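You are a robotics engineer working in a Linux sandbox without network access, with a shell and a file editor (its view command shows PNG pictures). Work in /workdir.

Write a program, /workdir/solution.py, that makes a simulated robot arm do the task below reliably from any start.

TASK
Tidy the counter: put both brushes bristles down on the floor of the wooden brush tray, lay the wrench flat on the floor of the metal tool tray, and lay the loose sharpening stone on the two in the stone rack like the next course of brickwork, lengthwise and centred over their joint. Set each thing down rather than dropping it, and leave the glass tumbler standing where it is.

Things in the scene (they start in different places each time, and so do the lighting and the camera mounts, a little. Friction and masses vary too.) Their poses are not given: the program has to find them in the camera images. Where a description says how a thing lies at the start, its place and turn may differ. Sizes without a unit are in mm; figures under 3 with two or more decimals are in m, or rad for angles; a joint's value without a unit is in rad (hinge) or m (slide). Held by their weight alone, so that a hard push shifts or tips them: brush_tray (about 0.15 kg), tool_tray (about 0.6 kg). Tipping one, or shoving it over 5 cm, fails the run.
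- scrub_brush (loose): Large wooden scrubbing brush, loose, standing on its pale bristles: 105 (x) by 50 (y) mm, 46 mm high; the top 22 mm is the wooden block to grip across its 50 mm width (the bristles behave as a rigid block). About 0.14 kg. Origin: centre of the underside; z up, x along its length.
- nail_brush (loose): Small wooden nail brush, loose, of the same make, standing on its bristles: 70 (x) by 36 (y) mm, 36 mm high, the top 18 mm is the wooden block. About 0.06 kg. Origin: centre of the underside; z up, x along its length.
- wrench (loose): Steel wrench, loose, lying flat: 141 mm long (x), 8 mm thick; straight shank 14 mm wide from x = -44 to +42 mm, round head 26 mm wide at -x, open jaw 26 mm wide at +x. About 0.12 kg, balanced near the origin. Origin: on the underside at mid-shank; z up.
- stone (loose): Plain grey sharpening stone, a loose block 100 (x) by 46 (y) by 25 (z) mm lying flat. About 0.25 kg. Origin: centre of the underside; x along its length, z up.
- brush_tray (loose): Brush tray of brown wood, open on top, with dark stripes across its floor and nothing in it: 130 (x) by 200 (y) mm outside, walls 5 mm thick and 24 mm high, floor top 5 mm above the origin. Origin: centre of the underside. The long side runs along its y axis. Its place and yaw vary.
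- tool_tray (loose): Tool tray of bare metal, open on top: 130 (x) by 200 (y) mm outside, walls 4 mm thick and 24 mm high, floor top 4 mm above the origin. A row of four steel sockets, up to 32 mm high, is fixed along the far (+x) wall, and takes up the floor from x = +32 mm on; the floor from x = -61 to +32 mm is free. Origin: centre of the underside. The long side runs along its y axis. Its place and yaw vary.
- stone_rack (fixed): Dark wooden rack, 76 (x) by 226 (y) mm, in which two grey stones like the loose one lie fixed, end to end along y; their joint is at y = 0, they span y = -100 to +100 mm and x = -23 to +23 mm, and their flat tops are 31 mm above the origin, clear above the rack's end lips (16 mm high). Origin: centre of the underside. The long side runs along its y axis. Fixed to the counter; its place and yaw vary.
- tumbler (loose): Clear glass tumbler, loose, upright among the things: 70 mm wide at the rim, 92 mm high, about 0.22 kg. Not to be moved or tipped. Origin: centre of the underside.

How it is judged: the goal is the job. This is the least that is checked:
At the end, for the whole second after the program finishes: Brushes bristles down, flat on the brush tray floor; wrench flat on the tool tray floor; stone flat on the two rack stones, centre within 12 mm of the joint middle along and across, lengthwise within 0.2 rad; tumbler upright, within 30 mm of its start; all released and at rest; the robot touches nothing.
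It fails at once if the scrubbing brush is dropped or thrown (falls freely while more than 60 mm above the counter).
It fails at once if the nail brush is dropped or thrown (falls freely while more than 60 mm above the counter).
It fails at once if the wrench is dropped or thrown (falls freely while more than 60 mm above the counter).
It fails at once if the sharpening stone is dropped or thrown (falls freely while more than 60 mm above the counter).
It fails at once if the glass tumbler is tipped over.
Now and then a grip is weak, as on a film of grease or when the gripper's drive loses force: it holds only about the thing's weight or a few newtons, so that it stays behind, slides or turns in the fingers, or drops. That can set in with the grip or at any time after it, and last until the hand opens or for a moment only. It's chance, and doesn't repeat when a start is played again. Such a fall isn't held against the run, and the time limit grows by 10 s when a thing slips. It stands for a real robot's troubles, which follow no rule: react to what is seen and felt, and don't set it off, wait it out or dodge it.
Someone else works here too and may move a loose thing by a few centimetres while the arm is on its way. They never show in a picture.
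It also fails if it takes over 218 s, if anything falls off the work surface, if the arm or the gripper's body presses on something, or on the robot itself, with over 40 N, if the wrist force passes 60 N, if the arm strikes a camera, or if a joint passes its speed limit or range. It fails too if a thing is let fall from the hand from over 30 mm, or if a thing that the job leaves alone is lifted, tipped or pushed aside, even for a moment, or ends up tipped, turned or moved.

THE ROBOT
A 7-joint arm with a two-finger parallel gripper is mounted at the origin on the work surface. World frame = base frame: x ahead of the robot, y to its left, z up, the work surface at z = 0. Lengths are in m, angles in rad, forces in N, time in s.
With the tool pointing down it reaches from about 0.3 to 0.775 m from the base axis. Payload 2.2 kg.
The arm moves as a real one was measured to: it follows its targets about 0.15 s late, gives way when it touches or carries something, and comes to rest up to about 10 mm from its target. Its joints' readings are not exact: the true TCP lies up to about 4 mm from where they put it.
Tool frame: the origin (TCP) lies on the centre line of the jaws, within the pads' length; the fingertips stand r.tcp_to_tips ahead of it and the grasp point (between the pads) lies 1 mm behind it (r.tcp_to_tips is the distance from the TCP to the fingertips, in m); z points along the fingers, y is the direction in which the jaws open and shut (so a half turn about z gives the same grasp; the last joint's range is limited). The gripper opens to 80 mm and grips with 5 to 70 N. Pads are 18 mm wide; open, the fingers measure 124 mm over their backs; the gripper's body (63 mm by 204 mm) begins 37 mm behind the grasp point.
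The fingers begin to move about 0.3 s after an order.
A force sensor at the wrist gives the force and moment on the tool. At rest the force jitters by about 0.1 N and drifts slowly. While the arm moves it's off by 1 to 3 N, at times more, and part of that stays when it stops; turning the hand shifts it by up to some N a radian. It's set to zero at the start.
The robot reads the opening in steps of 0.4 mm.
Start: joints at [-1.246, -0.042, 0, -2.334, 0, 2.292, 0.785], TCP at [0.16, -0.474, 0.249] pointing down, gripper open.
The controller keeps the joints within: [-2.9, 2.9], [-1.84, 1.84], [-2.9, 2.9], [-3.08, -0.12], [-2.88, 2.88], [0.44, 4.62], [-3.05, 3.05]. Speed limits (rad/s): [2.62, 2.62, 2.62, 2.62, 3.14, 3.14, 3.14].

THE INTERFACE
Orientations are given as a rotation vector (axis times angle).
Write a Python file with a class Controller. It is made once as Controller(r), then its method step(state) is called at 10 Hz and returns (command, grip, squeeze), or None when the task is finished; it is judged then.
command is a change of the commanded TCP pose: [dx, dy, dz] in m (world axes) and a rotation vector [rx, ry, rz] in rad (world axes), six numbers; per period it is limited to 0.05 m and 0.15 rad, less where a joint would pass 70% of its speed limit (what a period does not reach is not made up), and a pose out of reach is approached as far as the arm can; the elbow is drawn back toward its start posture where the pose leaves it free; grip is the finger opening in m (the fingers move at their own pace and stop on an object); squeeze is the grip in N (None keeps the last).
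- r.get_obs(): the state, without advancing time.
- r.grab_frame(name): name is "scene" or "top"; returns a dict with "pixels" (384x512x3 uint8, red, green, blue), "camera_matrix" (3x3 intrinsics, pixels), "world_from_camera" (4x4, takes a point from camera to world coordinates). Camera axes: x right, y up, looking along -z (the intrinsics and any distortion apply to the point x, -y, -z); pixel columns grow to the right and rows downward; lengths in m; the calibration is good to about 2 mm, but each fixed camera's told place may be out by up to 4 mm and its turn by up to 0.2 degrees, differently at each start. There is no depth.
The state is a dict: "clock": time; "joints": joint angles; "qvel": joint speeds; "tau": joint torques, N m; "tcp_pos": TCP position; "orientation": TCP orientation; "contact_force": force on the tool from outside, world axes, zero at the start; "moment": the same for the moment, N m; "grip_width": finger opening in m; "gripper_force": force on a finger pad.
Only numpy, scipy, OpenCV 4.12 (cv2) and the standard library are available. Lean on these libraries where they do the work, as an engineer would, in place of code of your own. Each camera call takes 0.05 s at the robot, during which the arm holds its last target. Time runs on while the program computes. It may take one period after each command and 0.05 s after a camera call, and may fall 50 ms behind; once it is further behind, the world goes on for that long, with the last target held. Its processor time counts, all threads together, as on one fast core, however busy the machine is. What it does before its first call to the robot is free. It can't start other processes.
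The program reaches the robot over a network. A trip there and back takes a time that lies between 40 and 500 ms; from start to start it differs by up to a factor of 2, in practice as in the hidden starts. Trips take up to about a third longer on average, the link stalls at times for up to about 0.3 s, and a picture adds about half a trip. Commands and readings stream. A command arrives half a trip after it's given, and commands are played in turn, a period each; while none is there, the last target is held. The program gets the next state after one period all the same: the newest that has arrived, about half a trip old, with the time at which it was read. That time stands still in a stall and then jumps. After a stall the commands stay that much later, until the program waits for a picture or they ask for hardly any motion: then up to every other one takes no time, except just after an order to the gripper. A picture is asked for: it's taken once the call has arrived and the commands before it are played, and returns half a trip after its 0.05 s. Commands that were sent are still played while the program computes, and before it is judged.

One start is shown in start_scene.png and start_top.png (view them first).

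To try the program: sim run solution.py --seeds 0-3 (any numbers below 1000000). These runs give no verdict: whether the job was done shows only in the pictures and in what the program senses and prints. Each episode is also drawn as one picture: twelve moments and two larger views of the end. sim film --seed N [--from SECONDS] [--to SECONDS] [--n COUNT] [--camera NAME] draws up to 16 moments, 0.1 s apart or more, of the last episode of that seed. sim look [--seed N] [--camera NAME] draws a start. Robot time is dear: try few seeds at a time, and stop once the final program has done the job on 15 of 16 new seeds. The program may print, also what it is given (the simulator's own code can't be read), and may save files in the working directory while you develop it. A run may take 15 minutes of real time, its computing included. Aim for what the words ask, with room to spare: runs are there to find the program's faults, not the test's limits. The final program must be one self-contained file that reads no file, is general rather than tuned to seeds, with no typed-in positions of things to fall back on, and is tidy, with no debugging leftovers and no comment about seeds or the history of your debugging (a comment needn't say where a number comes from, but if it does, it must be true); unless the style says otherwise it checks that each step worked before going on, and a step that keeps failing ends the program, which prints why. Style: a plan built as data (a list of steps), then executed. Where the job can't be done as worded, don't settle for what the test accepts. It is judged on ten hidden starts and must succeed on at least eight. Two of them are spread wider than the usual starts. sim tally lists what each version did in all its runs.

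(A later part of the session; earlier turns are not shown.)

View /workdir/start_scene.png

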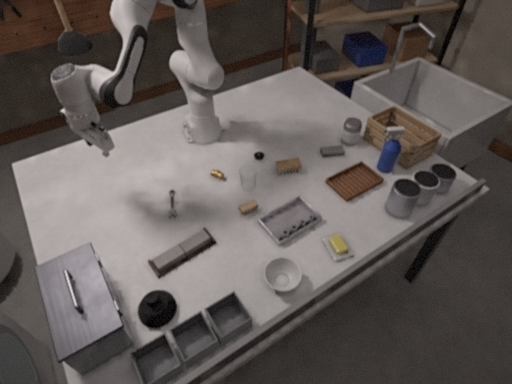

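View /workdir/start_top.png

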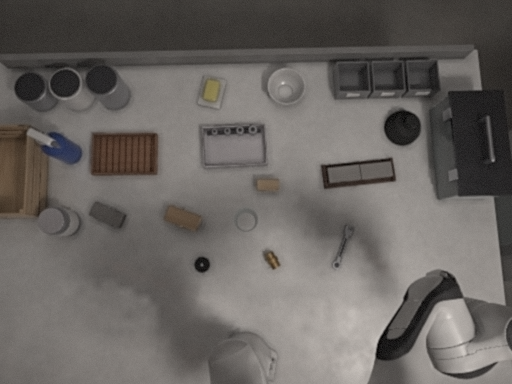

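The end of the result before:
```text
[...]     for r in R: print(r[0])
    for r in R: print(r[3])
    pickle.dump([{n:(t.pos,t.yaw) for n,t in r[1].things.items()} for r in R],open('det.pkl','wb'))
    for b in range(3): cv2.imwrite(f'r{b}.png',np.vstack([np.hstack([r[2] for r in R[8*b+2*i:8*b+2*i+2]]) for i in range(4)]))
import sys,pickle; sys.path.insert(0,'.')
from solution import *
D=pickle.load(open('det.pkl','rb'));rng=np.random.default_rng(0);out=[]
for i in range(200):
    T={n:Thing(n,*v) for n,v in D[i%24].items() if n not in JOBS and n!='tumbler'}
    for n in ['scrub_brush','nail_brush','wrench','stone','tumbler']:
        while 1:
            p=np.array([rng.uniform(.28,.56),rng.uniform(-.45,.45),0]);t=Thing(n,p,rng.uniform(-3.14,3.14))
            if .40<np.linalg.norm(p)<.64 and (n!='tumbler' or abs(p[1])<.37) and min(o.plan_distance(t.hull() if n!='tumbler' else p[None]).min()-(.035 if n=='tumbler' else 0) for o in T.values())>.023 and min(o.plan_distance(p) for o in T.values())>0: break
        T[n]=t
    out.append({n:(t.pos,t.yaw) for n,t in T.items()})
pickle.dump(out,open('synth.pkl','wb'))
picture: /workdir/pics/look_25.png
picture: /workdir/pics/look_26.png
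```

```bash
cd /workdir && sim run dev/cap.py --seeds 208 | tee /tmp/c.txt; id=$(grep -o 'ID [0-9]*' /tmp/c.txt | cut -d' ' -f2); mv data/cap_$id.pkl data/s208.pkl
cat > dev/t7.py <<'P'
import sys,pickle; sys.path.insert(0,'.')
from solution import *
d=pickle.load(open('data/s208.pkl','rb'));sc=Scene();sc.discover([View(d['top']),View(d['scene'])])
pickle.dump([{n:(t.pos,t.yaw) for n,t in sc.things.items()}],open('d208.pkl','wb'))
for n,t in sc.things.items(): print(n,t.pos.round(3),round(t.yaw,2),round(t.score,2))
for n in('wrench','nail_brush','scrub_brush'): del sc.things[n]
ob=sc.others('stone'); go=grasp_options(sc['stone'],ob)
for c,g in go: print('pick',round(c,1),g.offset,g.tilt)
seat=seat_options(sc,'stone')[0][1]
for off in (0,.012,.024,.038,-.012,-.024,-.038):
  for tilt in TILTS:
    g=Grasp(off,.016,tilt,.046,.068); h=g.hand(seat); h[3]=h[3]
    gap=min(clearances(hand_points(h,.068),ob))
    ok=[]
    for ht in range(-2,3):
        h=replace(g,half_turns=ht).hand(seat)
        if abs(roll_joint(h))<2.6: ok.append((reachable(h,ob),strain(h)))
    print(off,tilt,round(gap*1e3),ok)
P
python3 dev/t7.py
```

```bash
cd /workdir && python3 -c "
import cv2,numpy as np
a=cv2.imread('pics/look_25.png');b=cv2.imread('pics/look_26.png');print(a.shape)
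h,w=a.shape[:2]
A=cv2.resize(a[int(h*.15):int(h*.7),0:int(w*.5)],(900,740),interpolation=cv2.INTER_CUBIC)
B=cv2.resize(b[int(h*.1):int(h*.65),int(w*.5):],(900,740),interpolation=cv2.INTER_CUBIC)
cv2.imwrite('e.png',np.hstack([A,B]))"
```

View /workdir/e.png

```text
seed 208: ran (3.61 s)
  peaks (forces smoothed over 0.04 s; joint_speed as a share of its limit): {'wrist_N': 0.06, 'joint_speed': 0.0}
  printed:
    ID 57242172 2.0833
1 run
stone_rack [0.573 0.402 0.   ] 0.05 0.86
brush_tray [0.583 0.076 0.   ] 0.05 0.97
tool_tray [ 0.681 -0.155  0.   ] 0.11 0.72
cup [ 0.663 -0.506  0.   ] 0.0 1.3
bottle [0.675 0.431 0.   ] 0.0 1.26
tall_can [0.821 0.399 0.   ] 0.0 0.62
low_can [0.825 0.514 0.   ] 0.0 0.41
bowl [ 0.831 -0.136  0.   ] 0.0 0.84
plug [0.309 0.112 0.   ] 0.0 1.26
soap [0.79  0.145 0.   ] 0.08 0.98
fitting [ 0.281 -0.089  0.   ] 0.51 0.67
scrub_brush [ 0.486 -0.246  0.   ] -0.62 1.02
nail_brush [0.448 0.009 0.   ] -0.59 0.94
stone [0.426 0.219 0.   ] 0.62 0.77
wrench [ 0.392 -0.172  0.   ] 0.47 0.94
tumbler [0.389 0.312 0.   ] 0.0 0.96
jar [0.403 0.469 0.   ] 0.0 0.62
pick 2.2 -0.032 -0.6
pick 2.4 -0.038 -0.6
pick 2.5 -0.038 -0.4
pick 3.6 -0.024 -0.6
pick 3.9 -0.032 -0.4
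pick 4.4 -0.024 -0.8
pick 4.6 -0.032 -0.8
pick 4.9 -0.038 -0.8
pick 6.6 -0.012 -0.8
0 0 -37 [(True, 0)]
0 0.2 -42 [(True, 0)]
0 -0.2 -44 [(True, 0)]
0 0.4 -44 [(True, 0)]
0 -0.4 -36 [(True, 0)]
0 0.6 -43 [(False, 4)]
0 -0.6 -26 [(True, 0)]
0 0.8 -42 [(False, inf)]
0 -0.8 -16 [(True, 0)]
0.012 0 -33 [(True, 0)]
0.012 0.2 -44 [(True, 0)]
0.012 -0.2 -43 [(True, 0)]
0.012 0.4 -44 [(True, 4)]
0.012 -0.4 -42 [(True, 0)]
0.012 0.6 -41 [(False, inf)]
0.012 -0.6 -38 [(True, 0)]
0.012 0.8 -39 [(False, inf)]
0.012 -0.8 -28 [(True, 0)]
0.024 0 -44 [(True, 0)]
0.024 0.2 -37 [(True, 0)]
0.024 -0.2 -38 [(True, 0)]
0.024 0.4 -41 [(False, 4)]
0.024 -0.4 -42 [(True, 0)]
0.024 0.6 -41 [(False, inf)]
0.024 -0.6 -40 [(True, 0)]
0.024 0.8 -39 [(False, inf)]
0.024 -0.8 -40 [(True, 0)]
0.038 0 -30 [(True, 0)]
0.038 0.2 -44 [(True, 0)]
0.038 -0.2 -43 [(True, 0)]
0.038 0.4 -44 [(False, 4)]
0.038 -0.4 -44 [(True, 0)]
0.038 0.6 -35 [(False, inf)]
0.038 -0.6 -39 [(True, 0)]
0.038 0.8 -25 [(False, inf)]
0.038 -0.8 -38 [(True, 0)]
-0.012 0 -41 [(True, 0)]
-0.012 0.2 -42 [(True, 0)]
-0.012 -0.2 -33 [(True, 0)]
-0.012 0.4 -41 [(True, 0)]
-0.012 -0.4 -24 [(True, 0)]
-0.012 0.6 -43 [(False, 4)]
-0.012 -0.6 -14 [(True, 0)]
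-0.012 0.8 -43 [(False, inf)]
-0.012 -0.8 -4 [(True, 0)]
-0.024 0 -29 [(True, 0)]
-0.024 0.2 -44 [(True, 0)]
-0.024 -0.2 -21 [(True, 0)]
-0.024 0.4 -41 [(True, 0)]
-0.024 -0.4 -12 [(True, 0)]
-0.024 0.6 -44 [(True, 4)]
-0.024 -0.6 -2 [(True, 0)]
-0.024 0.8 -43 [(False, inf)]
-0.024 -0.8 8 [(True, 0)]
-0.038 0 -15 [(True, 0)]
-0.038 0.2 -35 [(True, 0)]
-0.038 -0.2 -7 [(True, 0)]
-0.038 0.4 -44 [(True, 0)]
-0.038 -0.4 2 [(True, 0)]
-0.038 0.6 -43 [(True, 4)]
-0.038 -0.6 12 [(True, 0)]
-0.038 0.8 -42 [(False, 4)]
-0.038 -0.8 12 [(True, 0)]
```

```text
(384, 512, 3)
```

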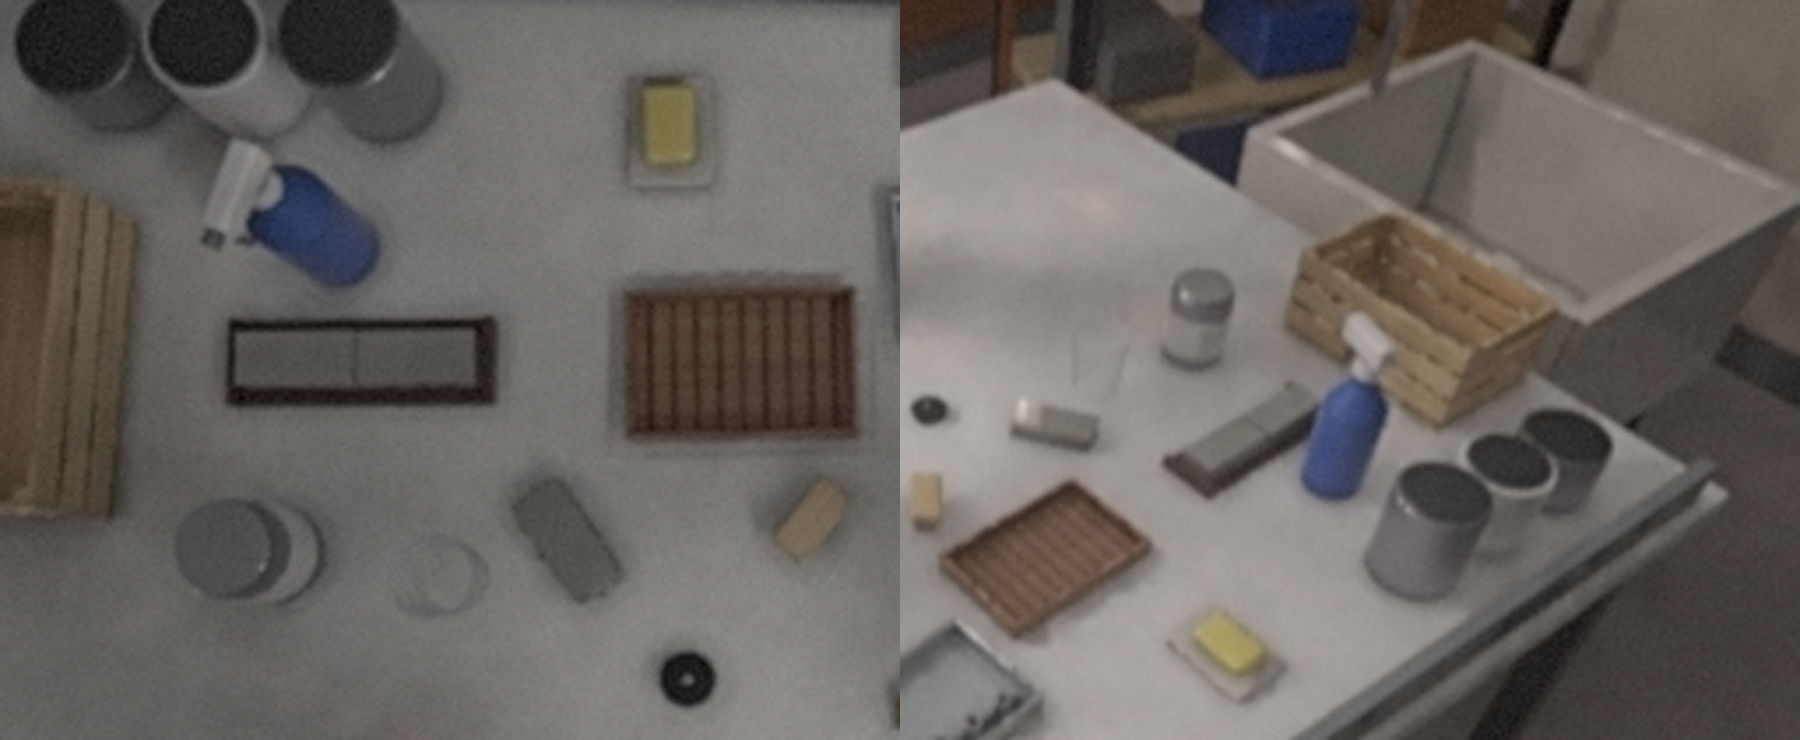

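```bash
cd /workdir && cat > dev/t8.py <<'P'
import sys,pickle; sys.path.insert(0,'.')
from solution import *
sc=Scene(); sc.things={n:Thing(n,*v) for n,v in pickle.load(open('d208.pkl','rb'))[0].items()}
for n in('wrench','nail_brush','scrub_brush'): del sc.things[n]
ob=sc.others('stone'); th=sc['stone']
for c,g in grasp_options(th,ob):
  for ht in range(-3,4):
    t=replace(g,half_turns=ht); h=t.hand(th)
    if abs(roll_joint(h))<2.6:
        j=solve_joints(h); print(g.offset,g.tilt,ht,None if j is None else j.round(2),strain(h),reachable(h,ob))
hand=np.array([.16,-.474,.249,-1.246,0])
print(plan_transfer(sc,'stone',hand)); print(plan_push(sc,'stone',hand))
P
python3 dev/t8.py; python3 dev/t3.py d208.pkl; python3 - <<'P'
import pickle,numpy as np
D=pickle.load(open('/workdir/det.pkl','rb'))
for i,d in enumerate(D):
    if 'bottle' in d:
        b=d['bottle'][0]; print(i,b[:2].round(2),{n:round(float(np.linalg.norm(b-d[n][0])),2) for n in('stone_rack','brush_tray','tool_tray') if np.linalg.norm(b-d[n][0])<.22})
P
```

```text
-0.032 -0.6 0 [-0.02  0.7   0.41 -2.71  0.06  3.93  0.34] inf True
-0.032 -0.6 1 [ 0.6   0.67 -0.24 -2.69 -0.33  3.98 -2.22] inf True
-0.038 -0.6 0 [-0.03  0.7   0.42 -2.72  0.05  3.94  0.33] inf True
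-0.038 -0.6 1 [ 0.59  0.67 -0.23 -2.7  -0.32  3.99 -2.24] inf True
-0.038 -0.4 0 [ 0.14  0.53  0.3  -2.71  0.12  3.61  0.42] inf True
-0.038 -0.4 1 [ 0.68  0.55 -0.35 -2.67 -0.56  3.66 -2.02] inf True
-0.024 -0.6 0 [-0.    0.69  0.4  -2.69  0.06  3.91  0.35] inf True
-0.024 -0.6 1 [ 0.61  0.67 -0.25 -2.67 -0.34  3.96 -2.2 ] inf True
-0.032 -0.4 0 [ 0.15  0.54  0.29 -2.69  0.12  3.6   0.42] inf True
-0.032 -0.4 1 [ 0.68  0.56 -0.36 -2.65 -0.58  3.65 -2.  ] inf True
-0.024 -0.8 0 [-0.13  0.89  0.46 -2.67 -0.06  4.2   0.26] inf True
-0.024 -0.8 1 [ 0.52  0.81 -0.15 -2.64 -0.25  4.27 -2.31] inf True
-0.032 -0.8 0 [-0.14  0.89  0.46 -2.69 -0.07  4.22  0.25] inf True
-0.032 -0.8 1 [ 0.51  0.82 -0.15 -2.66 -0.25  4.29 -2.32] inf True
-0.038 -0.8 0 [-0.15  0.89  0.46 -2.7  -0.07  4.24  0.24] inf True
-0.038 -0.8 1 [ 0.47  0.82 -0.11 -2.68 -0.24  4.3  -2.36] inf True
-0.012 -0.8 0 [-0.1   0.88  0.46 -2.64 -0.05  4.18  0.27] inf True
-0.012 -0.8 1 [ 0.54  0.81 -0.16 -2.61 -0.25  4.24 -2.29] inf True
Transfer(cost=inf, grasp=None, goal=None)
Push(cost=inf, start=None, end=None, goal=None)
 0 | wrenc c3.8 s-30 t0.0 gap 14,9 h65 (0.3,0.1s) | nail_ c1.6 s0 t0.0 gap 46,12 h50 (0.5,0.0s) | scrub c0.5 s0 t0.0 gap 50,21 h50 (0.6,0.0s) GIVEUP there is no room to grip or set down: stone
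0 [0.65 0.54] {'tool_tray': 0.19}
1 [0.64 0.48] {}
2 [0.5  0.51] {'tool_tray': 0.18}
3 [0.66 0.53] {'tool_tray': 0.18}
4 [0.65 0.5 ] {'tool_tray': 0.2}
5 [0.57 0.54] {}
6 [0.62 0.51] {}
7 [0.57 0.54] {'stone_rack': 0.2}
8 [0.64 0.52] {}
9 [0.57 0.53] {}
10 [0.57 0.53] {'brush_tray': 0.18}
11 [0.66 0.5 ] {'brush_tray': 0.19}
12 [0.66 0.53] {'tool_tray': 0.18}
13 [0.65 0.5 ] {}
14 [0.57 0.5 ] {}
15 [0.56 0.5 ] {'tool_tray': 0.22}
16 [0.61 0.52] {}
17 [0.64 0.5 ] {'brush_tray': 0.17}
18 [0.62 0.53] {}
19 [0.63 0.51] {}
20 [0.69 0.49] {'brush_tray': 0.18}
21 [0.6  0.54] {}
22 [0.63 0.47] {'tool_tray': 0.18}
23 [0.56 0.49] {'brush_tray': 0.17}
24 [0.63 0.54] {}
25 [0.63 0.53] {}
26 [0.56 0.49] {}
27 [0.63 0.48] {}
28 [0.64 0.52] {'brush_tray': 0.19}
29 [0.63 0.5 ] {'stone_rack': 0.2}
30 [0.63 0.54] {'brush_tray': 0.17}
31 [0.62 0.52] {'brush_tray': 0.2}
32 [0.58 0.52] {'tool_tray': 0.21}
33 [0.71 0.48] {'stone_rack': 0.16}
34 [0.63 0.5 ] {}
35 [0.67 0.51] {'brush_tray': 0.22}
36 [0.64 0.52] {'brush_tray': 0.19}
37 [0.63 0.5 ] {}
38 [0.64 0.5 ] {}
39 [0.66 0.53] {}
40 [0.6  0.51] {'stone_rack': 0.18}
41 [0.61 0.5 ] {}
42 [0.59 0.51] {'tool_tray': 0.16}
43 [0.57 0.53] {'stone_rack': 0.2}
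44 [0.57 0.51] {}
45 [0.59 0.53] {}
46 [0.56 0.53] {}
47 [0.64 0.52] {}
```

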